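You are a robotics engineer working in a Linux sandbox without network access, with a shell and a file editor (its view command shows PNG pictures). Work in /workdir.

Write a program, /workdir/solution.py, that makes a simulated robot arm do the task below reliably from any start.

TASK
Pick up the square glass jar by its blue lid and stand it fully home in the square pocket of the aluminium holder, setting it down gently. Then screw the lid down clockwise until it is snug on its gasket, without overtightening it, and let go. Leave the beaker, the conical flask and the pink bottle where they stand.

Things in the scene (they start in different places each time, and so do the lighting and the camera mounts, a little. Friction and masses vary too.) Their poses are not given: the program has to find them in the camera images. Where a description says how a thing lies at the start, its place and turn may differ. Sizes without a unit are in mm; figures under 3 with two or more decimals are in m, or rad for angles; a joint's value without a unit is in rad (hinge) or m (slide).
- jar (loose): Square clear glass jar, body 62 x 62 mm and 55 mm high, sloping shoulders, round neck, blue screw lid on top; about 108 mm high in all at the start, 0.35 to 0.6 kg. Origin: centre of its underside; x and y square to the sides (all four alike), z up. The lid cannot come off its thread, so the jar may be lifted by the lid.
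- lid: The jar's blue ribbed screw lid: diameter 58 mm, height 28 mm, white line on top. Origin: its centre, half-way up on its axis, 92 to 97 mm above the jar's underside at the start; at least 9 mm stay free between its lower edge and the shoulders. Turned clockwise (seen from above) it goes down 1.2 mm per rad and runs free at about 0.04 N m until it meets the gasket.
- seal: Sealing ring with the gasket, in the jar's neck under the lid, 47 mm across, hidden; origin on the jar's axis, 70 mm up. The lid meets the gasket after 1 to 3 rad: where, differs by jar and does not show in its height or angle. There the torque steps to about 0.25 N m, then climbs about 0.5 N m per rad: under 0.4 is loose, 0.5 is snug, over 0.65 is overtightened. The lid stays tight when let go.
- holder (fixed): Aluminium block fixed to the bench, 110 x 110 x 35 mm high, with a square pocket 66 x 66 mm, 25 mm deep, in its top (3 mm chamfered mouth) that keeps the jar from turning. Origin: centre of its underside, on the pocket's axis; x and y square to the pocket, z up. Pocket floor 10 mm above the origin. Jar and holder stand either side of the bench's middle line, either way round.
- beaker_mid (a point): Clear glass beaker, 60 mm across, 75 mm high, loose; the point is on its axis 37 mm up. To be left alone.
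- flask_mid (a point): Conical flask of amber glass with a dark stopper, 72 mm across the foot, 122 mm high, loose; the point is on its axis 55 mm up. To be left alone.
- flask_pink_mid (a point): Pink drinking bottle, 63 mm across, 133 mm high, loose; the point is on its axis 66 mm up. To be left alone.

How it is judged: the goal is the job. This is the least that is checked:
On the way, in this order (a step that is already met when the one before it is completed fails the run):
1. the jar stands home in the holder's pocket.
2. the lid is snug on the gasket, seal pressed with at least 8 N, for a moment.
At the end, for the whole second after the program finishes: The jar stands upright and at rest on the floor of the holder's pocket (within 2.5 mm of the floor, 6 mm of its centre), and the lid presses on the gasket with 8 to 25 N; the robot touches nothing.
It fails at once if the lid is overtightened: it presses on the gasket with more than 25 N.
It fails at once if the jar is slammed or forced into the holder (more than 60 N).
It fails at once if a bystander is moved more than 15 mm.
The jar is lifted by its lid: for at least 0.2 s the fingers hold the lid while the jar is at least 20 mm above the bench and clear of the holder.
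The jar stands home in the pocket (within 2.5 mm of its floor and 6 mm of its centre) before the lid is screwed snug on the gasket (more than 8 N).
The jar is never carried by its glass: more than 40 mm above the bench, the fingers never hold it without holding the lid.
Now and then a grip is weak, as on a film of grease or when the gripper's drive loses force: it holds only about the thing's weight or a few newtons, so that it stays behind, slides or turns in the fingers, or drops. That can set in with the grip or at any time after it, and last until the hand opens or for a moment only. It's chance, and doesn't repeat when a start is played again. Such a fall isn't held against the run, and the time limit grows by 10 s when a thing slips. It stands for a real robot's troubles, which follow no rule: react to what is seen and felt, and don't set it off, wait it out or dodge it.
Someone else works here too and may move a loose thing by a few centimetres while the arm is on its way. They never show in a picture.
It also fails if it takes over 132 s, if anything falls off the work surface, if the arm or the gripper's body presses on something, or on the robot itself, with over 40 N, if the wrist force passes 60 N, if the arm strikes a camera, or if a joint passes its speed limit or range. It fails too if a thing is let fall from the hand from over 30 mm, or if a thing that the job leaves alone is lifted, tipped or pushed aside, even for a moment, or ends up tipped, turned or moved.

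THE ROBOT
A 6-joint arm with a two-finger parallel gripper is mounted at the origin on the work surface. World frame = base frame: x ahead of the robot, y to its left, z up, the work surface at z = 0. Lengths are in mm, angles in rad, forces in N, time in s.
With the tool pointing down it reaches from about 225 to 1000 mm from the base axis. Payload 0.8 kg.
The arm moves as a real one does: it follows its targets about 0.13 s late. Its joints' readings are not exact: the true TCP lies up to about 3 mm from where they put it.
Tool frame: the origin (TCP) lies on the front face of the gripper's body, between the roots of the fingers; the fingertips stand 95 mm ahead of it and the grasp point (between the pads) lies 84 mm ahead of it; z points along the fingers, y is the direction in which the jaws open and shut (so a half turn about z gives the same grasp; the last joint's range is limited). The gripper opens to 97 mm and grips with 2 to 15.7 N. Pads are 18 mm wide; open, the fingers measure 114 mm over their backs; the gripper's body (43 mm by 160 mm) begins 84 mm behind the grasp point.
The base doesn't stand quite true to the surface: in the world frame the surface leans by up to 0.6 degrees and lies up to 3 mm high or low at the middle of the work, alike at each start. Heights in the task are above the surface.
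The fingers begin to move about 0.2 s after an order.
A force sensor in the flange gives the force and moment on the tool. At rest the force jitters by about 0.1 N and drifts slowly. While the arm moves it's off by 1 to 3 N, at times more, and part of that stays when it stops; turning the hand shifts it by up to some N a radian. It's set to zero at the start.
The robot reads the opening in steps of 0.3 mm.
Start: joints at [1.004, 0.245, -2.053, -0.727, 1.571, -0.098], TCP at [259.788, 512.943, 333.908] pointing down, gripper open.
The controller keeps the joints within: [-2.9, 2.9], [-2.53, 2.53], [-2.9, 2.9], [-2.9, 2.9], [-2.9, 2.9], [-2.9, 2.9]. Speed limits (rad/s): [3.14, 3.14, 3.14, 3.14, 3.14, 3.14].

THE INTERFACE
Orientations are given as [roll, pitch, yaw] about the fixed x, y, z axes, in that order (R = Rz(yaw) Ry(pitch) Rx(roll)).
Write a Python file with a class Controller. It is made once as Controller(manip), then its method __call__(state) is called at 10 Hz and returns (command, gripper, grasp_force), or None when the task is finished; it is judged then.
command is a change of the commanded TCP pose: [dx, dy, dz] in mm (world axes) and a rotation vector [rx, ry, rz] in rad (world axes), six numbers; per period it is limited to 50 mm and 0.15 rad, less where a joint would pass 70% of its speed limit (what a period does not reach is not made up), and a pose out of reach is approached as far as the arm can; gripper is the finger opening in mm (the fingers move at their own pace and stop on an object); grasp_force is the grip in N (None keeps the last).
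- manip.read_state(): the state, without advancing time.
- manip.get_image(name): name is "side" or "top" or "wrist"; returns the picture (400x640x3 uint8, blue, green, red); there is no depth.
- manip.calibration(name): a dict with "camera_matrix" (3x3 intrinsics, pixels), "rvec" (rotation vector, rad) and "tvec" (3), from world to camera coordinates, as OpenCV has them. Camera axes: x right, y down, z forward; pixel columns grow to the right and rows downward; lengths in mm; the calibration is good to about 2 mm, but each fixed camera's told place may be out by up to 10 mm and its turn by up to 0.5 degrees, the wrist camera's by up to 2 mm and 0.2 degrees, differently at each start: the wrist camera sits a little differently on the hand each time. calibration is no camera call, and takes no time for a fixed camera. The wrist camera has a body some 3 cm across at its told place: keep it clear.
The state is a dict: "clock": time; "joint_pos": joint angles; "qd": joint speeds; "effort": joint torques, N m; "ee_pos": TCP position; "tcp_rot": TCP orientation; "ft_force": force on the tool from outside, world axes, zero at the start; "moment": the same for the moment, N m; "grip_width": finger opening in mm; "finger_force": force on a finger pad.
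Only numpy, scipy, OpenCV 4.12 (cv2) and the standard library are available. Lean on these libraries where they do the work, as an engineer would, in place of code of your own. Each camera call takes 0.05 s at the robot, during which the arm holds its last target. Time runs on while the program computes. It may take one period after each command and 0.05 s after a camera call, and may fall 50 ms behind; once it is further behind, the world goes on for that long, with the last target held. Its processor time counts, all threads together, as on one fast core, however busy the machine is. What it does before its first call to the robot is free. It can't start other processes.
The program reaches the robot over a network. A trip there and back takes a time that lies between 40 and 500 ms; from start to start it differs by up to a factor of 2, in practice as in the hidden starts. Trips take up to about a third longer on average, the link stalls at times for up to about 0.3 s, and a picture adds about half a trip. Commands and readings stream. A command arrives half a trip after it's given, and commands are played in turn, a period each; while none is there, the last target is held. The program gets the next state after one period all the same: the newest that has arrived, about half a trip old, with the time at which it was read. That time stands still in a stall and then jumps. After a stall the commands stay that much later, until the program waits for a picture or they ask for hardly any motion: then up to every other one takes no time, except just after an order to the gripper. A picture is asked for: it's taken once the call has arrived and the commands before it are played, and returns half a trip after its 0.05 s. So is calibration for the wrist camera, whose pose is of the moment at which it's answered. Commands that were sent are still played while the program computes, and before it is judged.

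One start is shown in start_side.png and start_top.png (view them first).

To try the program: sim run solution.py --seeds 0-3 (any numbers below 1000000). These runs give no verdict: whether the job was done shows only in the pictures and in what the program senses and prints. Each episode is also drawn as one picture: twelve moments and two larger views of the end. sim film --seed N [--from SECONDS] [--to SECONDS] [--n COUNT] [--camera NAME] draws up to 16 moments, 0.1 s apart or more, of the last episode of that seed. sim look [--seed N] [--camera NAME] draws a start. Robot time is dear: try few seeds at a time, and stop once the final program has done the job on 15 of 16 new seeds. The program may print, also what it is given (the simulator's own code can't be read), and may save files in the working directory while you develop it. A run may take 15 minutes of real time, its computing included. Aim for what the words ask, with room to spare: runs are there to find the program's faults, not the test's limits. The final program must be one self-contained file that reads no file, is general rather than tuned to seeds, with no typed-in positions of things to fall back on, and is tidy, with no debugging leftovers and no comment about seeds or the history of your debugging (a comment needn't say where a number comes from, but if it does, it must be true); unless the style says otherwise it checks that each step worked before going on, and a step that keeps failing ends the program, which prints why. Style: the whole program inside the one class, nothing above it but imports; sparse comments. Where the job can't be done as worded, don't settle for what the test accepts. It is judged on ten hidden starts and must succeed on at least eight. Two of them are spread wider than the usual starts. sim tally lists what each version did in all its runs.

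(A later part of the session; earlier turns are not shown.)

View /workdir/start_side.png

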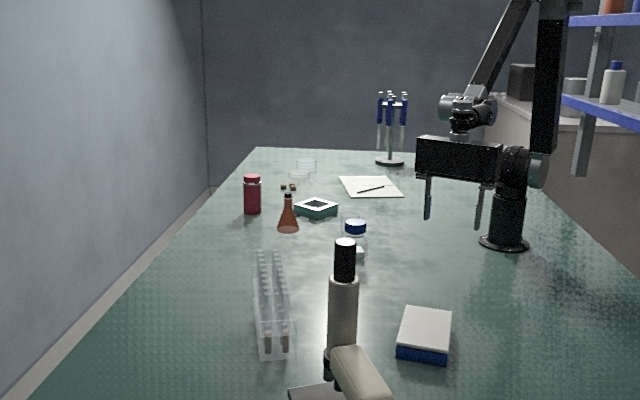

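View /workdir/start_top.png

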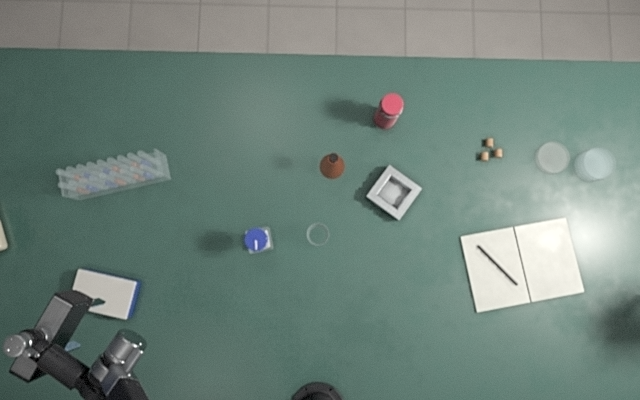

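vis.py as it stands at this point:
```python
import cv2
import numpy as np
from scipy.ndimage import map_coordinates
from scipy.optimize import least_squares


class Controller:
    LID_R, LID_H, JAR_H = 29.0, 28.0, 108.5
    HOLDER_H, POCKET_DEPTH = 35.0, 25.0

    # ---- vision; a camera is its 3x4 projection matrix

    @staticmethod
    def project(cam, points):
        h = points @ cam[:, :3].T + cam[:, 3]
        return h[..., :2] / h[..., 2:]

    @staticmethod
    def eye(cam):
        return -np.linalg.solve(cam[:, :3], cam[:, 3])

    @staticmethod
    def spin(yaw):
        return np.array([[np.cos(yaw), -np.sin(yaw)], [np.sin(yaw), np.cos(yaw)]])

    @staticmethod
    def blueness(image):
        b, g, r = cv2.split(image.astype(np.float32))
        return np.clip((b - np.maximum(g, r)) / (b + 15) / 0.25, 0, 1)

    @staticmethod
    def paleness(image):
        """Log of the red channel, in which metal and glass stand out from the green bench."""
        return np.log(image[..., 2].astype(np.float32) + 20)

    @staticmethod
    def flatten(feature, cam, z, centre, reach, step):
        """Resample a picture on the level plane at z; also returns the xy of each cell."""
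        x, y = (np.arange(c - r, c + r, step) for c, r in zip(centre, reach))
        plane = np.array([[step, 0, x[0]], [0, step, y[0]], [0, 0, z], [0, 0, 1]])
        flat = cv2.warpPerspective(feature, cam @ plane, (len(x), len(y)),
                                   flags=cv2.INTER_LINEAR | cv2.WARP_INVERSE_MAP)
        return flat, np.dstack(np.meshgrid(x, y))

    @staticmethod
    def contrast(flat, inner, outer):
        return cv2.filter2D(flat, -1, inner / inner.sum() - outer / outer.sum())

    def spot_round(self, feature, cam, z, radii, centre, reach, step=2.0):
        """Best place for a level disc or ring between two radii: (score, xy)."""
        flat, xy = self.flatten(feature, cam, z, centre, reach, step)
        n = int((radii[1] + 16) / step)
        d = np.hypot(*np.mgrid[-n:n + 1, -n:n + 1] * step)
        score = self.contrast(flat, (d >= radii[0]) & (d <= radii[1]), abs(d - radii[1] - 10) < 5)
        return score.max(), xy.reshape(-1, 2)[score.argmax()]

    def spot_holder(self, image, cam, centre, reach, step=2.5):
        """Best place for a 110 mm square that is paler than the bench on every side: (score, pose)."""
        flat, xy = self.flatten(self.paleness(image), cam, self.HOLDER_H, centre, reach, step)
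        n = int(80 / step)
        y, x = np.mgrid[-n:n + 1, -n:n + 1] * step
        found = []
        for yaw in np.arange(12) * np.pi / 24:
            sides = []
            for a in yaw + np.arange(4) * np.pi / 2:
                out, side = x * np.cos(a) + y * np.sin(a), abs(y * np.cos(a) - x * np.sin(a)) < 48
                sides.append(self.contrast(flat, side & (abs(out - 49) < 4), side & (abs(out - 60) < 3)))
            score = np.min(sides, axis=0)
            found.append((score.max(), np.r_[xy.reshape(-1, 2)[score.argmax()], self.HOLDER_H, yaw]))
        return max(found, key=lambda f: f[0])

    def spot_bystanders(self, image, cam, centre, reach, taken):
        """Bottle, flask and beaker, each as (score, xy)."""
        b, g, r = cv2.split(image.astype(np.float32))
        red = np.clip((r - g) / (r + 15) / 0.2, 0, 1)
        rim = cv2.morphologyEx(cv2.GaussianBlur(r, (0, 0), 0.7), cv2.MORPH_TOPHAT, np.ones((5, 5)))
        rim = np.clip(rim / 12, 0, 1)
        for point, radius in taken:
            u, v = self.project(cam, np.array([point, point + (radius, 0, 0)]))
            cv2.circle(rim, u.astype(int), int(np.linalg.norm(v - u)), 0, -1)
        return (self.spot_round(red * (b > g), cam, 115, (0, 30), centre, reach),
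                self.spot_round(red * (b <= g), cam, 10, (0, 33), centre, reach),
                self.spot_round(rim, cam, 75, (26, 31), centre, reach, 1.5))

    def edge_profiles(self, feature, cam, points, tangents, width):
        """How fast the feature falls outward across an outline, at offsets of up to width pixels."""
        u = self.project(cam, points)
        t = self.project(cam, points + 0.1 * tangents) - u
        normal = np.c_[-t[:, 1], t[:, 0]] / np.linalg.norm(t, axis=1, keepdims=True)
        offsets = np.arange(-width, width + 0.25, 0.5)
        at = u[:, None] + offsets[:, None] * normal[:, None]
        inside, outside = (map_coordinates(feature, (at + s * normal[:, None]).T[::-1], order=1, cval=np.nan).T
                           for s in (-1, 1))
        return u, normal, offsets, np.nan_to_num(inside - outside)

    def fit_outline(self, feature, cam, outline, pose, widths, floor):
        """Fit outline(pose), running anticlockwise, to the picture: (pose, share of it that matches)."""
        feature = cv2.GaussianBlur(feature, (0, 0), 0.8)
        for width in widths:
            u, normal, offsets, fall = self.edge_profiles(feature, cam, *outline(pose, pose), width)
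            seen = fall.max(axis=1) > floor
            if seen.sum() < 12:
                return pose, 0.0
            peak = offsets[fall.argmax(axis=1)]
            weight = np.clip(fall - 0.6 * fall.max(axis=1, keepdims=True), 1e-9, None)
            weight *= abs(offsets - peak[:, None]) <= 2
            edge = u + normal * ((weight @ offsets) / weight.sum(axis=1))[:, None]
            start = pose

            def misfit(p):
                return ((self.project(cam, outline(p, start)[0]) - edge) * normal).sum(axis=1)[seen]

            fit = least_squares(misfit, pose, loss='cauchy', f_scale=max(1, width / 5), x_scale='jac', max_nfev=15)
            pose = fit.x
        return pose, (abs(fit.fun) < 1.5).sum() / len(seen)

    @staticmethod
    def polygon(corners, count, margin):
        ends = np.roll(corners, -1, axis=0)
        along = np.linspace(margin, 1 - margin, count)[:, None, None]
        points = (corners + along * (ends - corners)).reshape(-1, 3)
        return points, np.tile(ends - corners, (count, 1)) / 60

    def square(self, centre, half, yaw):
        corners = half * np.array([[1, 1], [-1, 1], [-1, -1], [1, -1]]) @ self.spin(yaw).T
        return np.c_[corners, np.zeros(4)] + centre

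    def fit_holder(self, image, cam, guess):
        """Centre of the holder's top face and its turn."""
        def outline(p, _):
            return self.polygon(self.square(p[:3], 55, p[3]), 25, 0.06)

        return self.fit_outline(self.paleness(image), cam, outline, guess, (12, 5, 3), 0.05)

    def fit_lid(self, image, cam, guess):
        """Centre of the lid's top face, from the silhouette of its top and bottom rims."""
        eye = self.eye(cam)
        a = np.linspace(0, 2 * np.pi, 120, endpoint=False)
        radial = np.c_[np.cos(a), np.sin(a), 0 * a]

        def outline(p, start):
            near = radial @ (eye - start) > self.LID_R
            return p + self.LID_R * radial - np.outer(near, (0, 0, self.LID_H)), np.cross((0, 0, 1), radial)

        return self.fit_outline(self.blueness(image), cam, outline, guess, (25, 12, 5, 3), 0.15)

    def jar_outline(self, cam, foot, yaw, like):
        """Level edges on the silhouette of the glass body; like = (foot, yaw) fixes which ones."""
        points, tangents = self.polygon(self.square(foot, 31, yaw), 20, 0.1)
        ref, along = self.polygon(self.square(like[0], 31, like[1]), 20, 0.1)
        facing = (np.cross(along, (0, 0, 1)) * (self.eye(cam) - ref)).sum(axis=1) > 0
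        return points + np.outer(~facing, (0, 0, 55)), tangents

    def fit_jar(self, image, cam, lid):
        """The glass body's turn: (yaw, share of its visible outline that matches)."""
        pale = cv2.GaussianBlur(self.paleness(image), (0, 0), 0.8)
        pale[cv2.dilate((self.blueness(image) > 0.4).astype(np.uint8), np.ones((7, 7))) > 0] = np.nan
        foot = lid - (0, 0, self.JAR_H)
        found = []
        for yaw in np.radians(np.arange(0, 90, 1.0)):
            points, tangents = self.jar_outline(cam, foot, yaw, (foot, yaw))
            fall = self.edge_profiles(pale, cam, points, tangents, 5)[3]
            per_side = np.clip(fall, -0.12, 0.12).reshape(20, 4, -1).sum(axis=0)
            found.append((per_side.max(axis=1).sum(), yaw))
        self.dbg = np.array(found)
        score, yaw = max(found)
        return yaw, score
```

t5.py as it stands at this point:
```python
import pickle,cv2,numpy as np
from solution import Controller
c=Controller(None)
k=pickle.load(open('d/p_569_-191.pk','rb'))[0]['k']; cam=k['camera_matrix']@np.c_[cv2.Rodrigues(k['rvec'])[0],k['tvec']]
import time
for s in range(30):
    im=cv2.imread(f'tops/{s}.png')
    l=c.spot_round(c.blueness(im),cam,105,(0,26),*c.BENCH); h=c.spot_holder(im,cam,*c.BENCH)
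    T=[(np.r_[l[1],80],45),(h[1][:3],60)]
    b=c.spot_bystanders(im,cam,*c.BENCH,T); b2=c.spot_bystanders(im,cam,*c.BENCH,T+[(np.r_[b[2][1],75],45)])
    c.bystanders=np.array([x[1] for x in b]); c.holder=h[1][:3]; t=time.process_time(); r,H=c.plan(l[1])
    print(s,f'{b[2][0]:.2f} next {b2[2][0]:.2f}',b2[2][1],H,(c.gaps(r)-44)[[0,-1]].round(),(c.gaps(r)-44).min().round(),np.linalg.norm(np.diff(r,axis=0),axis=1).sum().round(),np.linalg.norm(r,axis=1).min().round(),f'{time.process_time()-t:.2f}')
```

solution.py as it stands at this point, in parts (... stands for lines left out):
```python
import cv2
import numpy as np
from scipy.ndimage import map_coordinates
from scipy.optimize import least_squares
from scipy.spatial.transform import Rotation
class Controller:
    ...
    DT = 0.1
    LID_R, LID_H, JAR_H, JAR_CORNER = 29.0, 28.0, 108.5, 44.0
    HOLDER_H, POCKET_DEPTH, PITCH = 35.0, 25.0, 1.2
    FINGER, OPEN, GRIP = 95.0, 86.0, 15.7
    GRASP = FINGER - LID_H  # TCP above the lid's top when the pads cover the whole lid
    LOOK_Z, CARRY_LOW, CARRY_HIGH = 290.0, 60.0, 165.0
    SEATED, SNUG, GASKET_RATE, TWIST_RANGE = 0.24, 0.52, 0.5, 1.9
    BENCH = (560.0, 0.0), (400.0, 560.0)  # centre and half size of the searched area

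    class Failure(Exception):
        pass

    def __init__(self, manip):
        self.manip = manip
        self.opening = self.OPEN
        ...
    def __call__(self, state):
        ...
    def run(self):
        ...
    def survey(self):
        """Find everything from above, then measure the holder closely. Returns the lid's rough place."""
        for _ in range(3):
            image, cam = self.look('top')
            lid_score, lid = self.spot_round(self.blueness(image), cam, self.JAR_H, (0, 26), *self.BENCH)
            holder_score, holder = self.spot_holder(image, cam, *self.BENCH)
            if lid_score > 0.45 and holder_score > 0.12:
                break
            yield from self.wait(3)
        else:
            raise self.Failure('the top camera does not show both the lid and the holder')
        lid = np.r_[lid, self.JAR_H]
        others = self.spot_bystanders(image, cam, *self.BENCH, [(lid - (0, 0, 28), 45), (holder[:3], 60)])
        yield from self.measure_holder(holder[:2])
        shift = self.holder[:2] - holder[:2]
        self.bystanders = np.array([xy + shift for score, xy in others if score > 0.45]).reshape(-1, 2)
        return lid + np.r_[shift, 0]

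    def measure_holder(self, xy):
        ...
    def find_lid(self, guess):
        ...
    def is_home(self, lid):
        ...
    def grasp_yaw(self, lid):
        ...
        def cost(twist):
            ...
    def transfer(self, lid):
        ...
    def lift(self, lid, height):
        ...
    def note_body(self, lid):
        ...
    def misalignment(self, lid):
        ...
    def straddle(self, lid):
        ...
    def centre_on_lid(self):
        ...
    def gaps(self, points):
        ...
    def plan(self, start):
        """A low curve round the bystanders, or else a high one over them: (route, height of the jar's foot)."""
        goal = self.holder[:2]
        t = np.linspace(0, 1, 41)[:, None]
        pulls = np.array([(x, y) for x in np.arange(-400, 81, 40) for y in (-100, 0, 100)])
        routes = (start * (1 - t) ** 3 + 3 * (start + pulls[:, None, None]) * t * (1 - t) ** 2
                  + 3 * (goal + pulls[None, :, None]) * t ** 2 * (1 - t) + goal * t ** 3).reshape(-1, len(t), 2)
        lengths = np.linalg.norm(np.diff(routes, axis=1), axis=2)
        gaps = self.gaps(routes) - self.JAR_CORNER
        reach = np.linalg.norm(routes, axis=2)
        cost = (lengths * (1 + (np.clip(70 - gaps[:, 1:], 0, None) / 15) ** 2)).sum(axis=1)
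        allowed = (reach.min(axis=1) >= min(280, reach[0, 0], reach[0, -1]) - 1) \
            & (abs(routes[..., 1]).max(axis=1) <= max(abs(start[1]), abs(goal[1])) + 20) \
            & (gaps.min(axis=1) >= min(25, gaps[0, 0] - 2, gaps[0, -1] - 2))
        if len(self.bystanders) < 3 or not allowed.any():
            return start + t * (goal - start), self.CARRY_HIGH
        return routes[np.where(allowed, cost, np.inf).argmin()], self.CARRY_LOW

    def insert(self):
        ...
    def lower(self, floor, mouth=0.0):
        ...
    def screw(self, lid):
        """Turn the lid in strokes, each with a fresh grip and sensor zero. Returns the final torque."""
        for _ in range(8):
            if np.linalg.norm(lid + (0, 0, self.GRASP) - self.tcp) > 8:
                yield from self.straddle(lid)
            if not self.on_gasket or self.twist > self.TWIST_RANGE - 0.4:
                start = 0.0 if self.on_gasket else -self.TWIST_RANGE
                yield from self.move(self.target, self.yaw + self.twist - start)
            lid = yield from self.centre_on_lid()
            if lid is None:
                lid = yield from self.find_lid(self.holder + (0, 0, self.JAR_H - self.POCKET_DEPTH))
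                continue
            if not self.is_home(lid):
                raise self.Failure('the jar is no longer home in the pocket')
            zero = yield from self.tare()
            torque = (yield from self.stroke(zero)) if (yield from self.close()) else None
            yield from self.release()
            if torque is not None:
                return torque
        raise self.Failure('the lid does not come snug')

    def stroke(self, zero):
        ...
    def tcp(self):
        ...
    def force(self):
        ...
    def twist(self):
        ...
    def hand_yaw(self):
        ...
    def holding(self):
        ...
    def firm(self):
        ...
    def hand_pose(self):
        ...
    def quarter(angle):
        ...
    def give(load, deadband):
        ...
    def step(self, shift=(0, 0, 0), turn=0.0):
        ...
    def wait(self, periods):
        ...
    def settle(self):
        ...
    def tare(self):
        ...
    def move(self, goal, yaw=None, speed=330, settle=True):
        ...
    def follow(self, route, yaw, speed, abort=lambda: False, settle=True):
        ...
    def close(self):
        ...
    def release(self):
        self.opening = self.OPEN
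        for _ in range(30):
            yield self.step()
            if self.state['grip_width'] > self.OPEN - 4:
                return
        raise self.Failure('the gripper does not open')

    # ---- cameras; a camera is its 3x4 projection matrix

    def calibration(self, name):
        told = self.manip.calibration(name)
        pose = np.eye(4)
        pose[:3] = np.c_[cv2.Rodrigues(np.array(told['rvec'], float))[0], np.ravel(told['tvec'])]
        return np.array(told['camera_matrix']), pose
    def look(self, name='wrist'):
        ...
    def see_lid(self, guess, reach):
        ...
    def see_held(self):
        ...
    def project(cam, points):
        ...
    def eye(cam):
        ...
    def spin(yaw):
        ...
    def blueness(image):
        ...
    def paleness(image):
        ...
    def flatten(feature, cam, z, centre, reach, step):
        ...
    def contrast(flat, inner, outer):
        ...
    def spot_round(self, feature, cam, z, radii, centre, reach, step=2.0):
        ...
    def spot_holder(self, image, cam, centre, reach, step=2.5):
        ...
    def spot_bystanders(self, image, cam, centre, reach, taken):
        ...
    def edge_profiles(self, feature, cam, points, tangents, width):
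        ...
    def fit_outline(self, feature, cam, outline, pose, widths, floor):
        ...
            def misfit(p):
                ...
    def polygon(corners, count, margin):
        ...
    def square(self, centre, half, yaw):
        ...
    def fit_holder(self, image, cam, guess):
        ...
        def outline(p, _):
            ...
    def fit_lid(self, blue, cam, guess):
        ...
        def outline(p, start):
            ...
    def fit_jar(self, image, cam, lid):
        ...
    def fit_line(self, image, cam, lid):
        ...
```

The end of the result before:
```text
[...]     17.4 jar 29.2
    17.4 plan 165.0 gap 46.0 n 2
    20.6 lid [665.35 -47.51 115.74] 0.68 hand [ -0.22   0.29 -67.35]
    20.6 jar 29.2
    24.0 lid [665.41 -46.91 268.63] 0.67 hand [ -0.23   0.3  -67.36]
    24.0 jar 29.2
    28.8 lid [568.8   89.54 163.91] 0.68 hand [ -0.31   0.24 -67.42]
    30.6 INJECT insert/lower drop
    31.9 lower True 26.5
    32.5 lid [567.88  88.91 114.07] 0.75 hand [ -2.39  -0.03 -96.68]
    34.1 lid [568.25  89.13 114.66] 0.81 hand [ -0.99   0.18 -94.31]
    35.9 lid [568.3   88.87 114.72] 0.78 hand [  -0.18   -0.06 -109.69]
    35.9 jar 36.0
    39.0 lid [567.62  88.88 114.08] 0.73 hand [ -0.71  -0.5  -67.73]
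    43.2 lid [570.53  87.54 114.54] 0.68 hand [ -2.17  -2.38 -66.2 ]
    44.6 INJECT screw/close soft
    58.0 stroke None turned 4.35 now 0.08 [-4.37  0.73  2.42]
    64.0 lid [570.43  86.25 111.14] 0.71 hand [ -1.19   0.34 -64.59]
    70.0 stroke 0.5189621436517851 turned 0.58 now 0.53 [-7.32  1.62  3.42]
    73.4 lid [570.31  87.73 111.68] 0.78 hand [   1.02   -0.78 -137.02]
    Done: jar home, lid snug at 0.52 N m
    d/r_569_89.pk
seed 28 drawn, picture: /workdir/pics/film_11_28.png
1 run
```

```bash
cd /workdir; python3 - <<'E'
s=open('solution.py').read()
def rep(a,b):
    global s
    assert s.count(a)==1,a
    s=s.replace(a,b)
rep("""    BENCH = (560.0, 0.0), (400.0, 560.0)  # centre and half size of the searched area
""","""    # Searched areas as centre and half size; the smaller one leaves out the parked arm.
    BENCH, MIDDLE = ((560, 0), (400, 560)), ((620, 0), (340, 400))
""")
rep("spot_bystanders(image, cam, *self.BENCH,","spot_bystanders(image, cam, *self.MIDDLE,")
rep("np.arange(-400, 81, 40) for y in (-100, 0, 100)","np.arange(-450, 101, 50) for y in (-200, -100, 0, 100, 200)")
rep("""    # ---- cameras; a camera""","""    # ---- vision; a camera""")
open('solution.py','w').write(s)
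E
sed -i 's/spot_bystanders(im,cam,\*c.BENCH/spot_bystanders(im,cam,*c.MIDDLE/g' t5.py; python3 t5.py | cut -c1-100; cat solution.py; python3 -m pyflakes solution.py
```

```text
0 0.77 next 0.24 [602.5  26. ] 60.0 [134. 229.] 69.0 641.0 361.0 0.03
1 0.81 next 0.25 [749.5 -91. ] 60.0 [197.  94.] 69.0 482.0 320.0 0.03
2 0.72 next 0.31 [772. -46.] 60.0 [292. 193.] 66.0 728.0 359.0 0.03
3 0.72 next 0.25 [800.5  44. ] 60.0 [215. 145.] 67.0 459.0 367.0 0.03
4 0.68 next 0.27 [ 772. -100.] 60.0 [232. 183.] 68.0 727.0 330.0 0.03
5 0.69 next 0.21 [649.   57.5] 60.0 [ 24. 153.] 24.0 454.0 418.0 0.03
6 0.74 next 0.20 [743.5 140. ] 60.0 [105. 184.] 68.0 642.0 353.0 0.03
7 0.69 next 0.20 [616.  11.] 60.0 [169. 178.] 67.0 612.0 366.0 0.02
8 0.84 next 0.33 [779.5  57.5] 60.0 [79. 51.] 51.0 547.0 316.0 0.02
9 0.71 next 0.27 [793.  -86.5] 60.0 [ 53. 156.] 53.0 796.0 327.0 0.03
10 0.69 next 0.22 [808.  -95.5] 60.0 [104. 194.] 68.0 556.0 380.0 0.03
11 0.70 next 0.23 [595.   5.] 60.0 [190. 127.] 65.0 543.0 355.0 0.03
12 0.77 next 0.25 [742. -64.] 60.0 [217. 113.] 68.0 585.0 357.0 0.03
13 0.62 next 0.19 [640.    9.5] 60.0 [64. 65.] 64.0 525.0 406.0 0.03
14 0.74 next 0.20 [643.  26.] 60.0 [229. 104.] 69.0 683.0 398.0 0.03
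15 0.72 next 0.21 [745. -34.] 60.0 [57. 95.] 57.0 192.0 502.0 0.03
16 0.73 next 0.23 [650.5  36.5] 60.0 [165. 214.] 65.0 600.0 370.0 0.02
17 0.75 next 0.22 [682.   -5.5] 60.0 [86. 65.] 60.0 689.0 331.0 0.03
18 0.76 next 0.23 [754. -10.] 60.0 [170. 111.] 63.0 753.0 334.0 0.03
19 0.65 next 0.22 [716.5  74. ] 60.0 [166. 227.] 69.0 510.0 394.0 0.02
20 0.80 next 0.30 [761.5 -31. ] 165.0 [ 35. 197.] -7.0 352.0 536.0 0.03
21 0.71 next 0.21 [737.5 143. ] 60.0 [165. 252.] 71.0 716.0 309.0 0.03
22 0.81 next 0.19 [649.  -7.] 60.0 [211. 133.] 66.0 773.0 326.0 0.03
23 0.65 next 0.24 [793.   -5.5] 60.0 [ 49. 191.] 49.0 789.0 360.0 0.03
24 0.82 next 0.24 [758.5 -92.5] 60.0 [207.  86.] 68.0 546.0 329.0 0.03
25 0.75 next 0.28 [748.  -98.5] 60.0 [226. 124.] 66.0 641.0 319.0 0.03
26 0.79 next 0.30 [787. -40.] 60.0 [183.  46.] 46.0 750.0 301.0 0.03
27 0.65 next 0.25 [752.5  68. ] 60.0 [186. 249.] 72.0 714.0 371.0 0.03
28 0.75 next 0.28 [743.5  45.5] 60.0 [49. 51.] 49.0 189.0 564.0 0.03
29 0.85 next 0.30 [ 730. -160.] 60.0 [245.  82.] 66.0 552.0 340.0 0.02
import cv2
import numpy as np
from scipy.ndimage import map_coordinates
from scipy.optimize import least_squares
from scipy.spatial.transform import Rotation


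class Controller:
    """Stands the jar in the holder and screws its lid snug. Units: mm, rad, N, N m, s."""

    DT = 0.1
    LID_R, LID_H, JAR_H, JAR_CORNER = 29.0, 28.0, 108.5, 44.0
    HOLDER_H, POCKET_DEPTH, PITCH = 35.0, 25.0, 1.2
    FINGER, OPEN, GRIP = 95.0, 86.0, 15.7
    GRASP = FINGER - LID_H  # TCP above the lid's top when the pads cover the whole lid
    LOOK_Z, CARRY_LOW, CARRY_HIGH = 290.0, 60.0, 165.0
    SEATED, SNUG, GASKET_RATE, TWIST_RANGE = 0.24, 0.52, 0.5, 1.9
    # Searched areas as centre and half size; the smaller one leaves out the parked arm.
    BENCH, MIDDLE = ((560, 0), (400, 560)), ((620, 0), (340, 400))

    class Failure(Exception):
        pass

    def __init__(self, manip):
        self.manip = manip
        self.opening = self.OPEN
        self.on_gasket = False
        self.body_turns = []
        self.steps = self.run()

    def __call__(self, state):
        self.state = state
        try:
            command = next(self.steps, None)
        except self.Failure as why:
            print(f'Stopped: {why}')
            return None
        return None if command is None else (command, self.opening, self.GRIP)

    # ---- the job

    def run(self):
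        self.target, self.yaw = self.tcp, self.hand_yaw
        self.lens, pose = self.calibration('wrist')
        self.mount = np.linalg.inv(pose @ self.hand_pose())
        lid = yield from self.survey()
        for _ in range(5):
            lid = yield from self.find_lid(lid)
            if self.is_home(lid):
                break
            lid, home = yield from self.transfer(lid)
            if home:
                break
        else:
            raise self.Failure('the jar could not be brought home in the pocket')
        torque = yield from self.screw(lid)
        yield from self.move(self.target + (0, 0, 70), speed=100)
        if not self.is_home(self.see_lid(lid, 30)):
            raise self.Failure('the jar is no longer home in the pocket')
        print(f'Done: jar home, lid snug at {torque:.2f} N m')

    def survey(self):
        """Find everything from above, then measure the holder closely. Returns the lid's rough place."""
        for _ in range(3):
            image, cam = self.look('top')
            lid_score, lid = self.spot_round(self.blueness(image), cam, self.JAR_H, (0, 26), *self.BENCH)
            holder_score, holder = self.spot_holder(image, cam, *self.BENCH)
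            if lid_score > 0.45 and holder_score > 0.12:
                break
            yield from self.wait(3)
        else:
            raise self.Failure('the top camera does not show both the lid and the holder')
        lid = np.r_[lid, self.JAR_H]
        others = self.spot_bystanders(image, cam, *self.MIDDLE, [(lid - (0, 0, 28), 45), (holder[:3], 60)])
        yield from self.measure_holder(holder[:2])
        shift = self.holder[:2] - holder[:2]
        self.bystanders = np.array([xy + shift for score, xy in others if score > 0.45]).reshape(-1, 2)
        return lid + np.r_[shift, 0]

    def measure_holder(self, xy):
        """Two views at different hand turns give the holder's pose and the camera's sideways offset."""
        views = []
        for twist in (0.9, -0.9):
            yaw = np.arctan2(xy[1], xy[0]) + twist
            for height in (270, 300, 245):
                yield from self.move(np.r_[xy - self.spin(yaw) @ (28, 0), height], yaw)
                image, cam = self.look()
                guess = self.spot_holder(image, cam, xy, (110, 110))[1]
                pose, match = self.fit_holder(image, cam, guess)
                if match > 0.6 and abs(pose[2] - self.HOLDER_H) < 15:
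                    break
            else:
                raise self.Failure('the wrist camera cannot make out the holder')
            views.append((pose, self.spin(self.hand_yaw)))
            xy = pose[:2]
        (a, turn_a), (b, turn_b) = views
        offset = np.linalg.solve(turn_a - turn_b, a[:2] - b[:2])
        if np.linalg.norm(offset) > 12 or abs(self.quarter(b[3] - a[3])) > 0.05:
            raise self.Failure('the two views of the holder disagree')
        self.mount[:2, 3] -= offset * (1, -1)
        self.holder = np.r_[a[:2] - turn_a @ offset, (a[2] + b[2]) / 2]
        self.holder_yaw = a[3] + self.quarter(b[3] - a[3]) / 2

    def find_lid(self, guess):
        """Hover over the jar and measure its lid; from higher up if it is not where it was."""
        self.opening = self.OPEN
        for height in (self.LOOK_Z, 420):
            if self.target[2] < self.LOOK_Z - 10:
                yield from self.move(np.r_[self.target[:2], self.LOOK_Z], speed=150, settle=False)
            yield from self.move(np.r_[guess[:2], height], self.grasp_yaw(guess))
            lid = self.see_lid(guess, height - 150)
            if lid is not None:
                return lid
        raise self.Failure('no upright jar in sight; it may have fallen over')

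    def is_home(self, lid):
        if lid is None:
            return False
        seated = self.holder[2] - self.POCKET_DEPTH + self.JAR_H
        return np.linalg.norm(lid[:2] - self.holder[:2]) < 6 and -15 < lid[2] - seated < 8

    def grasp_yaw(self, lid):
        """The hand turn nearest to straight ahead that keeps the fingers away from the bystanders."""
        def cost(twist):
            finger = self.spin(ahead + twist) @ (0, self.OPEN / 2)
            return abs(twist) + 0.1 * max(0, 50 - self.gaps(np.array([lid[:2] + finger, lid[:2] - finger])).min())

        ahead = np.arctan2(lid[1], lid[0])
        return ahead + min(np.linspace(-1.4, 1.4, 15), key=cost)

    def transfer(self, lid):
        """One try at bringing the jar into the pocket: (where the lid is thought to be, whether it is home)."""
        self.body_turns = []
        lid, straddled = yield from self.straddle(lid)
        if not straddled:
            return lid, False
        self.note_body(lid)
        route, height = self.plan(lid[:2])
        held = (yield from self.lift(lid, height)) if (yield from self.close()) else None
        if held is None:
            print('The grip is weak: letting go on the bench to grip again')
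            yield from self.release()
            return lid, False
        ahead = np.arctan2(self.holder[1], self.holder[0])
        yaw = ahead + self.quarter(self.yaw + self.misalignment(held) - ahead)
        route = np.c_[route + self.target[:2] - route[0], np.full(len(route), self.target[2])]
        yield from self.follow(route, yaw, speed=170, abort=lambda: not self.holding)
        if self.holding and height > self.CARRY_LOW:
            yield from self.move(self.target - (0, 0, height - self.CARRY_LOW), speed=100)
        inserted = yield from self.insert()
        if not inserted:
            print('The jar has dropped: looking for it')
        yield from self.release()
        lid = self.see_held() if inserted else None
        return (np.r_[self.tcp[:2], self.JAR_H], False) if lid is None else (lid, self.is_home(lid))

    def lift(self, lid, height):
        """Raise the jar, a little at first. Returns the held lid, or None with the jar back on the bench."""
        stand = self.target
        for rise, speed in ((12, 40), (height, 100)):
            yield from self.move(stand + (0, 0, rise), speed=speed)
            held = self.see_held()
            if not self.holding:
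                return None
            risen = rise if held is None else held[2] - lid[2]
            if held is None or risen < rise - 6:
                if risen > 2:
                    yield from self.lower(self.target[2] - risen)
                return None
            self.note_body(held)
        return held

    def note_body(self, lid):
        """Record, from the last picture, how the glass body is turned against the lid's line."""
        yaw = self.fit_jar(*self.picture, lid)
        if yaw is not None:
            self.body_turns.append(yaw - self.fit_line(*self.picture, lid))

    def misalignment(self, lid):
        """The turn that squares the jar to the pocket, going by the lid's line in the last picture."""
        if not self.body_turns:
            raise self.Failure('cannot see how the glass body is turned')
        turns = np.array(self.body_turns)
        mean = np.angle(np.exp(4j * turns).sum()) / 4
        body = mean + np.median(self.quarter(turns - mean)) + self.fit_line(*self.picture, lid)
        return self.quarter(self.holder_yaw - body)

    def straddle(self, lid):
        """Bring the open fingers round the lid, looking again on the way: (lid, whether they are there)."""
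        for _ in range(4):
            yield from self.move(lid + (0, 0, self.FINGER + 14), self.grasp_yaw(lid), speed=120)
            seen = self.see_lid(lid, 70)
            if seen is None:
                break
            lid, moved = seen, np.linalg.norm(seen[:2] - self.tcp[:2])
            if moved > 7:
                continue
            self.note_body(lid)
            force = self.force[2]
            yield from self.follow([self.target, self.target + lid + (0, 0, self.GRASP) - self.tcp], self.yaw,
                                   speed=35, abort=lambda: self.force[2] - force > 6)
            seen = yield from self.centre_on_lid()
            return (lid, False) if seen is None else (seen, True)
        return lid, False

    def centre_on_lid(self):
        """Last correction with the lid between the open fingers; None if it is not there."""
        lid = self.see_held()
        if lid is None or np.linalg.norm(lid + (0, 0, self.GRASP) - self.tcp) > 12:
            return None
        error = lid + (0, 0, self.GRASP) - self.tcp
        if np.linalg.norm(error) > 0.5:
            yield from self.move(self.target + error, speed=30)
        return lid

    def gaps(self, points):
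        """Distance from each point to the nearest bystander's outside."""
        return np.linalg.norm(points[..., None, :] - self.bystanders, axis=-1).min(axis=-1, initial=1e3) - 33

    def plan(self, start):
        """A low curve round the bystanders, or else a high one over them: (route, height of the jar's foot)."""
        goal = self.holder[:2]
        t = np.linspace(0, 1, 41)[:, None]
        pulls = np.array([(x, y) for x in np.arange(-450, 101, 50) for y in (-200, -100, 0, 100, 200)])
        routes = (start * (1 - t) ** 3 + 3 * (start + pulls[:, None, None]) * t * (1 - t) ** 2
                  + 3 * (goal + pulls[None, :, None]) * t ** 2 * (1 - t) + goal * t ** 3).reshape(-1, len(t), 2)
        lengths = np.linalg.norm(np.diff(routes, axis=1), axis=2)
        gaps = self.gaps(routes) - self.JAR_CORNER
        reach = np.linalg.norm(routes, axis=2)
        cost = (lengths * (1 + (np.clip(70 - gaps[:, 1:], 0, None) / 15) ** 2)).sum(axis=1)
        allowed = (reach.min(axis=1) >= min(280, reach[0, 0], reach[0, -1]) - 1) \
            & (abs(routes[..., 1]).max(axis=1) <= max(abs(start[1]), abs(goal[1])) + 20) \
            & (gaps.min(axis=1) >= min(25, gaps[0, 0] - 2, gaps[0, -1] - 2))
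        if len(self.bystanders) < 3 or not allowed.any():
            return start + t * (goal - start), self.CARRY_HIGH
        return routes[np.where(allowed, cost, np.inf).argmin()], self.CARRY_LOW

    def insert(self):
        """Line the jar up with the pocket and set it on the floor. False if it has left the fingers."""
        for nudge in ((0, 0), (0, 0), (4, 0), (-4, 0), (0, 4), (0, -4)):
            lid = self.see_held()
            if not self.holding:
                return False
            if lid is None:
                raise self.Failure('the lid in the fingers does not show')
            turn = self.misalignment(lid)
            error = self.holder + np.r_[self.spin(self.yaw) @ nudge, self.JAR_H + 7] - lid
            yield from self.move(self.target + error, self.yaw + turn, speed=50)
            above = self.target.copy()
            floor = above[2] - 7 - self.POCKET_DEPTH
            touched = yield from self.lower(floor, self.POCKET_DEPTH)
            if not self.holding:
                return False
            if touched and self.tcp[2] < floor + 9:
                return True
            lid = self.see_held()
            if self.is_home(lid):
                return True
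            print('The jar did not go home: lifting it to line up again')
            yield from self.move(np.r_[self.target[:2], above[2] + 10], speed=40)
        raise self.Failure('the jar does not enter the pocket')

    def lower(self, floor, mouth=0.0):
        """Descend until the jar's weight is borne, slowly near the floor and the mouth above it."""
        hanging = (yield from self.tare())[:3]
        while self.target[2] > floor - 12 and self.holding:
            load = self.force - hanging
            if load[2] > 2.5:
< truncated lines 299-331 >
....hand_yaw - self.yaw
        for _ in range(200):
            turned, lead = start - self.hand_yaw, self.hand_yaw - self.yaw - slack
            readings.append(self.state['moment'][2] - zero[5])
            torque, load = np.median(readings[-3:]), self.force - zero[:3]
            self.on_gasket |= torque > self.SEATED or readings[-1] - np.median(readings[-15:]) > 0.15
            if torque > peak + 0.02:
                peak, peak_at = torque, turned
            # The sensor's zero wanders as the hand turns, so only a short stroke may finish the job.
            if self.on_gasket and turned > 0.8:
                break
            if torque > self.SNUG - 0.015 and lead < 0.03:
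                return torque
            if peak > 0.2 and turned - peak_at > 0.3 or not self.firm:
                print('The fingers slip on the lid: gripping again')
                break
            if self.twist > self.TWIST_RANGE + 0.3 or np.linalg.norm(load) > 35:
                break
            # Orders still on their way count as made, so that a late link cannot overtighten.
            if self.on_gasket:
                turn = np.clip(min((self.SNUG - torque) / self.GASKET_RATE, 0.11) - lead, 0, 0.02)
            else:
                turn = np.clip(0.26 - lead, 0, 0.05)
            yield self.step(np.r_[self.give(load[:2], 3 + 4 * min(turned, 2)),
                                  self.give(load[2:] - 2, 2) - self.PITCH * turn], -turn)
        yield from self.settle()
        return None

    # ---- arm and gripper

    @property
    def tcp(self):
        return np.array(self.state['ee_pos'], float)

    @property
    def force(self):
        return np.array(self.state['ft_force'], float)

    @property
    def twist(self):
        return self.state['joint_pos'][5]

    @property
    def hand_yaw(self):
        """The hand's yaw, unwrapped by way of the joints."""
        rough = self.state['joint_pos'][0] - self.twist
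        return rough + (self.state['tcp_rot'][2] - rough + np.pi) % (2 * np.pi) - np.pi

    @property
    def holding(self):
        return abs(self.state['grip_width'] - 2 * self.LID_R) < 6

    @property
    def firm(self):
        return self.holding and self.state['finger_force'] > 0.6 * self.GRIP

    def hand_pose(self):
        pose = np.eye(4)
        pose[:3] = np.c_[Rotation.from_euler('xyz', self.state['tcp_rot']).as_matrix(), self.tcp]
        return pose

    @staticmethod
    def quarter(angle):
        """The smallest turn that does the same to a square."""
        return (angle + np.pi / 4) % (np.pi / 2) - np.pi / 4

    @staticmethod
    def give(load, deadband):
        """A small step with the force, for the part of it beyond the deadband."""
        size = max(np.linalg.norm(load), 1e-6)
        return load / size * np.clip(0.02 * (size - deadband), 0, 0.3)

    def step(self, shift=(0, 0, 0), turn=0.0):
        self.target, self.yaw = self.target + shift, self.yaw + turn
        return np.r_[shift, 0, 0, turn]

    def wait(self, periods):
        for _ in range(periods):
            yield self.step()

    def settle(self):
        """Wait until fresh readings show the arm at rest."""
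        since = self.state['clock']
        for _ in range(25):
            yield self.step()
            if self.state['clock'] > since + 0.6 and np.abs(self.state['qd']).max() < 0.012:
                return

    def tare(self):
        readings = []
        for _ in range(4):
            yield self.step()
            readings.append(np.r_[self.force, self.state['moment']])
        return np.mean(readings, axis=0)

    def move(self, goal, yaw=None, speed=330, settle=True):
        yield from self.follow([self.target, goal], self.yaw if yaw is None else yaw, speed, settle=settle)

    def follow(self, route, yaw, speed, abort=lambda: False, settle=True):
        """Run along a polyline, starting and stopping smoothly; speed is the peak."""
        route, first = np.array(route, float), self.yaw
        along = np.r_[0, np.cumsum(np.linalg.norm(np.diff(route, axis=0), axis=1) + 1e-9)]
        swing = np.ptp(np.arctan2(route[:, 1], route[:, 0]))
        duration = max(along[-1] / speed, abs(yaw - first) / 1.3, (abs(yaw - first) + swing) / 1.7, 0.1)
        ramp = min(4, int(duration / self.DT))
        pace = np.convolve(np.ones(int(duration / self.DT) + 1), np.ones(ramp + 1))
        for share in np.cumsum(pace) / pace.sum():
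            if abort():
                break
            point = [np.interp(share * along[-1], along, axis) for axis in route.T]
            yield self.step(point - self.target, first + share * (yaw - first) - self.yaw)
        if settle:
            yield from self.settle()

    def close(self):
        self.opening = 40.0
        for _ in range(20):
            yield self.step()
            if self.firm:
                break
        yield from self.wait(2)
        return self.firm

    def release(self):
        self.opening = self.OPEN
        for _ in range(30):
            yield self.step()
            if self.state['grip_width'] > self.OPEN - 4:
                return
        raise self.Failure('the gripper does not open')

    # ---- vision; a camera is its 3x4 projection matrix

    def calibration(self, name):
        told = self.manip.calibration(name)
        pose = np.eye(4)
        pose[:3] = np.c_[cv2.Rodrigues(np.array(told['rvec'], float))[0], np.ravel(told['tvec'])]
        return np.array(told['camera_matrix']), pose

    def look(self, name='wrist'):
        image = self.manip.get_image(name)
        self.state = self.manip.read_state()
        lens, pose = (self.lens, np.linalg.inv(self.hand_pose() @ self.mount)) if name == 'wrist' \
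            else self.calibration(name)
        self.picture = image, lens @ pose[:3]
        return self.picture

    def see_lid(self, guess, reach):
        """Centre of the lid's top from a new wrist picture, or None."""
        image, cam = self.look()
        blue = self.blueness(image)
        score, xy = self.spot_round(blue, cam, guess[2] - 6, (0, 26), guess[:2], (reach + 45, reach + 45))
        if score < 0.3:
            return None
        lid, match = self.fit_lid(blue, cam, np.r_[xy, guess[2]])
        return lid if match > 0.4 and lid[2] > self.JAR_H - 20 else None

    def see_held(self):
        return self.see_lid(self.tcp - (0, 0, self.GRASP), 20)

    @staticmethod
    def project(cam, points):
        h = points @ cam[:, :3].T + cam[:, 3]
        return h[..., :2] / h[..., 2:]

    @staticmethod
    def eye(cam):
        return -np.linalg.solve(cam[:, :3], cam[:, 3])

    @staticmethod
    def spin(yaw):
        return np.array([[np.cos(yaw), -np.sin(yaw)], [np.sin(yaw), np.cos(yaw)]])

    @staticmethod
    def blueness(image):
        b, g, r = cv2.split(image.astype(np.float32))
        return np.clip((b - np.maximum(g, r)) / (b + 15) / 0.25, 0, 1)

    @staticmethod
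    def paleness(image):
        """Log of the red channel, in which metal and glass stand out from the green bench."""
        return np.log(image[..., 2].astype(np.float32) + 20)

    @staticmethod
    def flatten(feature, cam, z, centre, reach, step):
        """Resample a picture on the level plane at z; also returns the xy of each cell."""
        x, y = (np.arange(c - r, c + r, step) for c, r in zip(centre, reach))
        plane = np.array([[step, 0, x[0]], [0, step, y[0]], [0, 0, z], [0, 0, 1]])
        flat = cv2.warpPerspective(feature, cam @ plane, (len(x), len(y)),
                                   flags=cv2.INTER_LINEAR | cv2.WARP_INVERSE_MAP)
        return flat, np.dstack(np.meshgrid(x, y))

    @staticmethod
    def contrast(flat, inner, outer):
        return cv2.filter2D(flat, -1, inner / inner.sum() - outer / outer.sum())

    def spot_round(self, feature, cam, z, radii, centre, reach, step=2.0):
        """Best place for a level disc or ring between two radii: (score, xy)."""
        flat, xy = self.flatten(feature, cam, z, centre, reach, step)
        n = int((radii[1] + 16) / step)
        d = np.hypot(*np.mgrid[-n:n + 1, -n:n + 1] * step)
        score = self.contrast(flat, (d >= radii[0]) & (d <= radii[1]), abs(d - radii[1] - 10) < 5)
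        return score.max(), xy.reshape(-1, 2)[score.argmax()]

    def spot_holder(self, image, cam, centre, reach, step=2.5):
        """Best place for a 110 mm square that is paler than the bench on every side: (score, pose)."""
        flat, xy = self.flatten(self.paleness(image), cam, self.HOLDER_H, centre, reach, step)
        n = int(80 / step)
        y, x = np.mgrid[-n:n + 1, -n:n + 1] * step
        found = []
        for yaw in np.arange(12) * np.pi / 24:
            sides = []
            for a in yaw + np.arange(4) * np.pi / 2:
                out, side = x * np.cos(a) + y * np.sin(a), abs(y * np.cos(a) - x * np.sin(a)) < 48
                sides.append(self.contrast(flat, side & (abs(out - 49) < 4), side & (abs(out - 60) < 3)))
            score = np.min(sides, axis=0)
            found.append((score.max(), np.r_[xy.reshape(-1, 2)[score.argmax()], self.HOLDER_H, yaw]))
        return max(found, key=lambda f: f[0])

    def spot_bystanders(self, image, cam, centre, reach, taken):
        """Bottle, flask and beaker, each as (score, xy)."""
        b, g, r = cv2.split(image.astype(np.float32))
        red = np.clip((r - g) / (r + 15) / 0.2, 0, 1)
        rim = cv2.morphologyEx(cv2.GaussianBlur(r, (0, 0), 0.7), cv2.MORPH_TOPHAT, np.ones((5, 5)))
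        rim = np.clip(rim / 12, 0, 1)
        for point, radius in taken:
            u, v = self.project(cam, np.array([point, point + (radius, 0, 0)]))
            cv2.circle(rim, u.astype(int), int(np.linalg.norm(v - u)), 0, -1)
        return (self.spot_round(red * (b > g), cam, 115, (0, 30), centre, reach),
                self.spot_round(red * (b <= g), cam, 10, (0, 33), centre, reach),
                self.spot_round(rim, cam, 75, (26, 31), centre, reach, 1.5))

    def edge_profiles(self, feature, cam, points, tangents, width):
        """How fast the feature falls outward across an outline, at offsets of up to width pixels."""
        u = self.project(cam, points)
        t = self.project(cam, points + 0.1 * tangents) - u
        normal = np.c_[-t[:, 1], t[:, 0]] / np.linalg.norm(t, axis=1, keepdims=True)
        offsets = np.arange(-width, width + 0.25, 0.5)
        at = u[:, None] + offsets[:, None] * normal[:, None]
        inside, outside = (map_coordinates(feature, (at + s * normal[:, None]).T[::-1], order=1, cval=np.nan).T
                           for s in (-1, 1))
        return u, normal, offsets, np.nan_to_num(inside - outside)

    def fit_outline(self, feature, cam, outline, pose, widths, floor):
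        """Fit outline(pose), running anticlockwise, to the picture: (pose, share of it that matches)."""
        feature = cv2.GaussianBlur(feature, (0, 0), 0.8)
        for width in widths:
            u, normal, offsets, fall = self.edge_profiles(feature, cam, *outline(pose, pose), width)
            seen = fall.max(axis=1) > floor
            if seen.sum() < 12:
                return pose, 0.0
            peak = offsets[fall.argmax(axis=1)]
            weight = np.clip(fall - 0.6 * fall.max(axis=1, keepdims=True), 1e-9, None)
            weight *= abs(offsets - peak[:, None]) <= 2
            edge = u + normal * ((weight @ offsets) / weight.sum(axis=1))[:, None]
            start = pose

            def misfit(p):
                return ((self.project(cam, outline(p, start)[0]) - edge) * normal).sum(axis=1)[seen]

            fit = least_squares(misfit, pose, loss='cauchy', f_scale=max(1, width / 5), x_scale='jac', max_nfev=15)
            pose = fit.x
        return pose, (abs(fit.fun) < 1.5).sum() / len(seen)

    @staticmethod
    def polygon(corners, count, margin):
        ends = np.roll(corners, -1, axis=0)
        along = np.linspace(margin, 1 - margin, count)[:, None, None]
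        points = (corners + along * (ends - corners)).reshape(-1, 3)
        return points, np.tile(ends - corners, (count, 1)) / 60

    def square(self, centre, half, yaw):
        corners = half * np.array([[1, 1], [-1, 1], [-1, -1], [1, -1]]) @ self.spin(yaw).T
        return np.c_[corners, np.zeros(4)] + centre

    def fit_holder(self, image, cam, guess):
        """Centre of the holder's top face and its turn."""
        def outline(p, _):
            return self.polygon(self.square(p[:3], 55, p[3]), 25, 0.06)

        # Mostly a difference of colours, which the bright streaks of brushed metal do not upset.
        grey = self.paleness(image) - 0.85 * np.log(image[..., 1].astype(np.float32) + 20)
        return self.fit_outline(grey, cam, outline, guess, (12, 5, 3), 0.02)

    def fit_lid(self, blue, cam, guess):
        """Centre of the lid's top face, from the silhouette of its top and bottom rims."""
        eye = self.eye(cam)
        a = np.linspace(0, 2 * np.pi, 120, endpoint=False)
        radial = np.c_[np.cos(a), np.sin(a), 0 * a]

        def outline(p, start):
            near = radial @ (eye - start) > self.LID_R
            return p + self.LID_R * radial - np.outer(near, (0, 0, self.LID_H)), np.cross((0, 0, 1), radial)

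        return self.fit_outline(blue, cam, outline, guess, (25, 12, 5, 3), 0.15)

    def fit_jar(self, image, cam, lid):
        """The glass body's turn, from the level edges of its silhouette; None if they do not show."""
        pale = cv2.GaussianBlur(self.paleness(image), (0, 0), 1.0)
        a = np.linspace(0, 2 * np.pi, 40)
        rim = lid + (self.LID_R + 2) * np.c_[np.cos(a), np.sin(a), 0 * a]
        hidden = self.project(cam, np.r_[rim, rim - (0, 0, self.LID_H)]).astype(np.int32)
        pale[cv2.fillConvexPoly(np.zeros(pale.shape, np.uint8), cv2.convexHull(hidden), 1) > 0] = np.nan
        yaws, scores = np.radians(np.arange(0, 90, 0.75)), []
        for yaw in yaws:
            points, tangents = self.polygon(self.square(lid - (0, 0, self.JAR_H), 31, yaw), 20, 0.1)
            facing = (np.cross(tangents, (0, 0, 1)) * (self.eye(cam) - points)).sum(axis=1) > 0
            fall = self.edge_profiles(pale, cam, points + np.outer(~facing, (0, 0, 55)), tangents, 6)[3]
            sides = (fall / (abs(fall) + 0.15)).reshape(20, 4, -1).sum(axis=0)
            scores.append(sides.max(axis=1).sum())
        best = int(np.argmax(scores))
        rival = np.array(scores)[abs(self.quarter(yaws - yaws[best])) > 0.2].max()
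        return yaws[best] if scores[best] > 1.2 * rival else None

    def fit_line(self, image, cam, lid):
        """Direction of the white line on the lid."""
        flat, xy = self.flatten(self.blueness(image), cam, lid[2], lid[:2], (30, 30), 0.4)
        xy = xy - lid[:2]
        line = xy[(flat < 0.4) & (np.linalg.norm(xy, axis=2) < 25)]
        if len(line) < 50:
            raise self.Failure('the white line on the lid does not show')
        along = cv2.fitLine(line.astype(np.float32), cv2.DIST_HUBER, 0, 0.01, 0.01).ravel()
        return np.arctan2(along[1], along[0])
```

```bash
cd /workdir; cp solution.py old.py; python3 - <<'E'
s=open('solution.py').read()
def rep(a,b):
    global s
    assert s.count(a)==1,a
    s=s.replace(a,b)
i=s.index("        flat, xy = self.flatten(self.blueness(image), cam, lid[2]")
s=s[:i]+'''        flat, xy = self.flatten(self.paleness(image), cam, lid[2], lid[:2], (36, 36), 0.4)
        ridge = cv2.morphologyEx(cv2.GaussianBlur(flat, (0, 0), 1), cv2.MORPH_TOPHAT, np.ones((19, 19)))
        ridge[np.linalg.norm(xy - lid[:2], axis=2) > 25] = 0
        bright = (ridge > 0.4 * ridge.max()).astype(np.uint8)
        count, labels, stats, _ = cv2.connectedComponentsWithStats(bright)
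        if count < 2:
            raise self.Failure('the white line on the lid does not show')
        line = xy[labels == 1 + stats[1:, cv2.CC_STAT_AREA].argmax()]
        along = cv2.fitLine(line.astype(np.float32), cv2.DIST_L2, 0, 0.01, 0.01).ravel()
        return np.arctan2(along[1], along[0])
'''
rep("""        for _ in range(8):
""","""        for _ in range(8):
            if self.state['clock'] > self.LAST_STROKE:
                raise self.Failure('no time is left for another turn of the lid')
""")
rep("    DT = 0.1\n","    DT, LAST_STROKE = 0.1, 122.0\n")
rep("""        if lid is None or np.linalg.norm(lid + (0, 0, self.GRASP) - self.tcp) > 12:
            return None
        error = lid + (0, 0, self.GRASP) - self.tcp
""","""        if lid is None:
            return None
        error = lid + (0, 0, self.GRASP) - self.tcp
        if np.linalg.norm(error) > 12:
            return None
""")
open('solution.py','w').write(s)
E
cat > t6.py <<'E'
import pickle,glob,numpy as np,solution,old
c=solution.Controller(None);o=old.Controller(None)
for f in sorted(glob.glob('d/r_*')):
    log,pics=pickle.load(open(f,'rb')); A=[];B=[]
    for name,im,cam,st in pics[5:]:
        e=st['ee_pos']
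        if st['grip_width']>70: continue
        l,q=c.fit_lid(c.blueness(im),cam,e-(0,0,67))
        for L,k in((A,c),(B,o)): L.append(round(float(np.degrees(k.fit_line(im,cam,l)-st['tcp_rot'][2])%180),1))
    print(A,B)
E
python3 t6.py; sim run solution.py --seeds 100-103
```

```text
[141.0, 141.1, 140.3] [141.2, 140.7, 140.4]
[157.1, 156.9, 157.0] [157.1, 156.9, 156.7]
[9.5, 9.6, 9.5] [9.6, 9.7, 9.5]
[86.6, 86.7, 86.7] [86.4, 86.5, 86.7]
[175.7, 175.5, 175.7, 170.8, 163.2, 163.1, 163.3] [175.9, 175.5, 175.6, 143.7, 163.5, 163.5, 163.1]
[27.6, 27.8, 27.8, 28.0] [27.7, 27.8, 27.6, 27.5]
[65.6, 65.4, 65.0] [65.6, 65.7, 65.1]
seed 100: ran (57.03 s, 0.62 s of it while the program computed)
  peaks (forces smoothed over 0.04 s; joint_speed as a share of its limit): {'wrist_N': 9.98, 'joint_speed': 0.43}
  printed:
    Done: jar home, lid snug at 0.52 N m
seed 101: ran (65.19 s, 0.7 s of it while the program computed)
  peaks (forces smoothed over 0.04 s; joint_speed as a share of its limit): {'wrist_N': 11.13, 'joint_speed': 0.43}
  printed:
    Done: jar home, lid snug at 0.53 N m
seed 102: ran (58.68 s, 0.68 s of it while the program computed)
  peaks (forces smoothed over 0.04 s; joint_speed as a share of its limit): {'wrist_N': 11.74, 'joint_speed': 0.43}; upsets: ['jar was moved 26 mm at 9.0 s']
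  printed:
    Done: jar home, lid snug at 0.51 N m
seed 103: ran (91.32 s, 0.63 s of it while the program computed)
  peaks (forces smoothed over 0.04 s; joint_speed as a share of its limit): {'wrist_N': 19.71, 'joint_speed': 0.41}; upsets: ['jar was moved 18 mm at 3.2 s']
  printed:
    The jar did not go home: lifting it to line up again
    The jar did not go home: lifting it to line up again
    The jar did not go home: lifting it to line up again
    Done: jar home, lid snug at 0.51 N m
seed 100 drawn, picture: /workdir/pics/film_15_100.png
seed 101 drawn, picture: /workdir/pics/film_15_101.png
seed 102 drawn, picture: /workdir/pics/film_15_102.png
seed 103 drawn, picture: /workdir/pics/film_15_103.png
4 run
```

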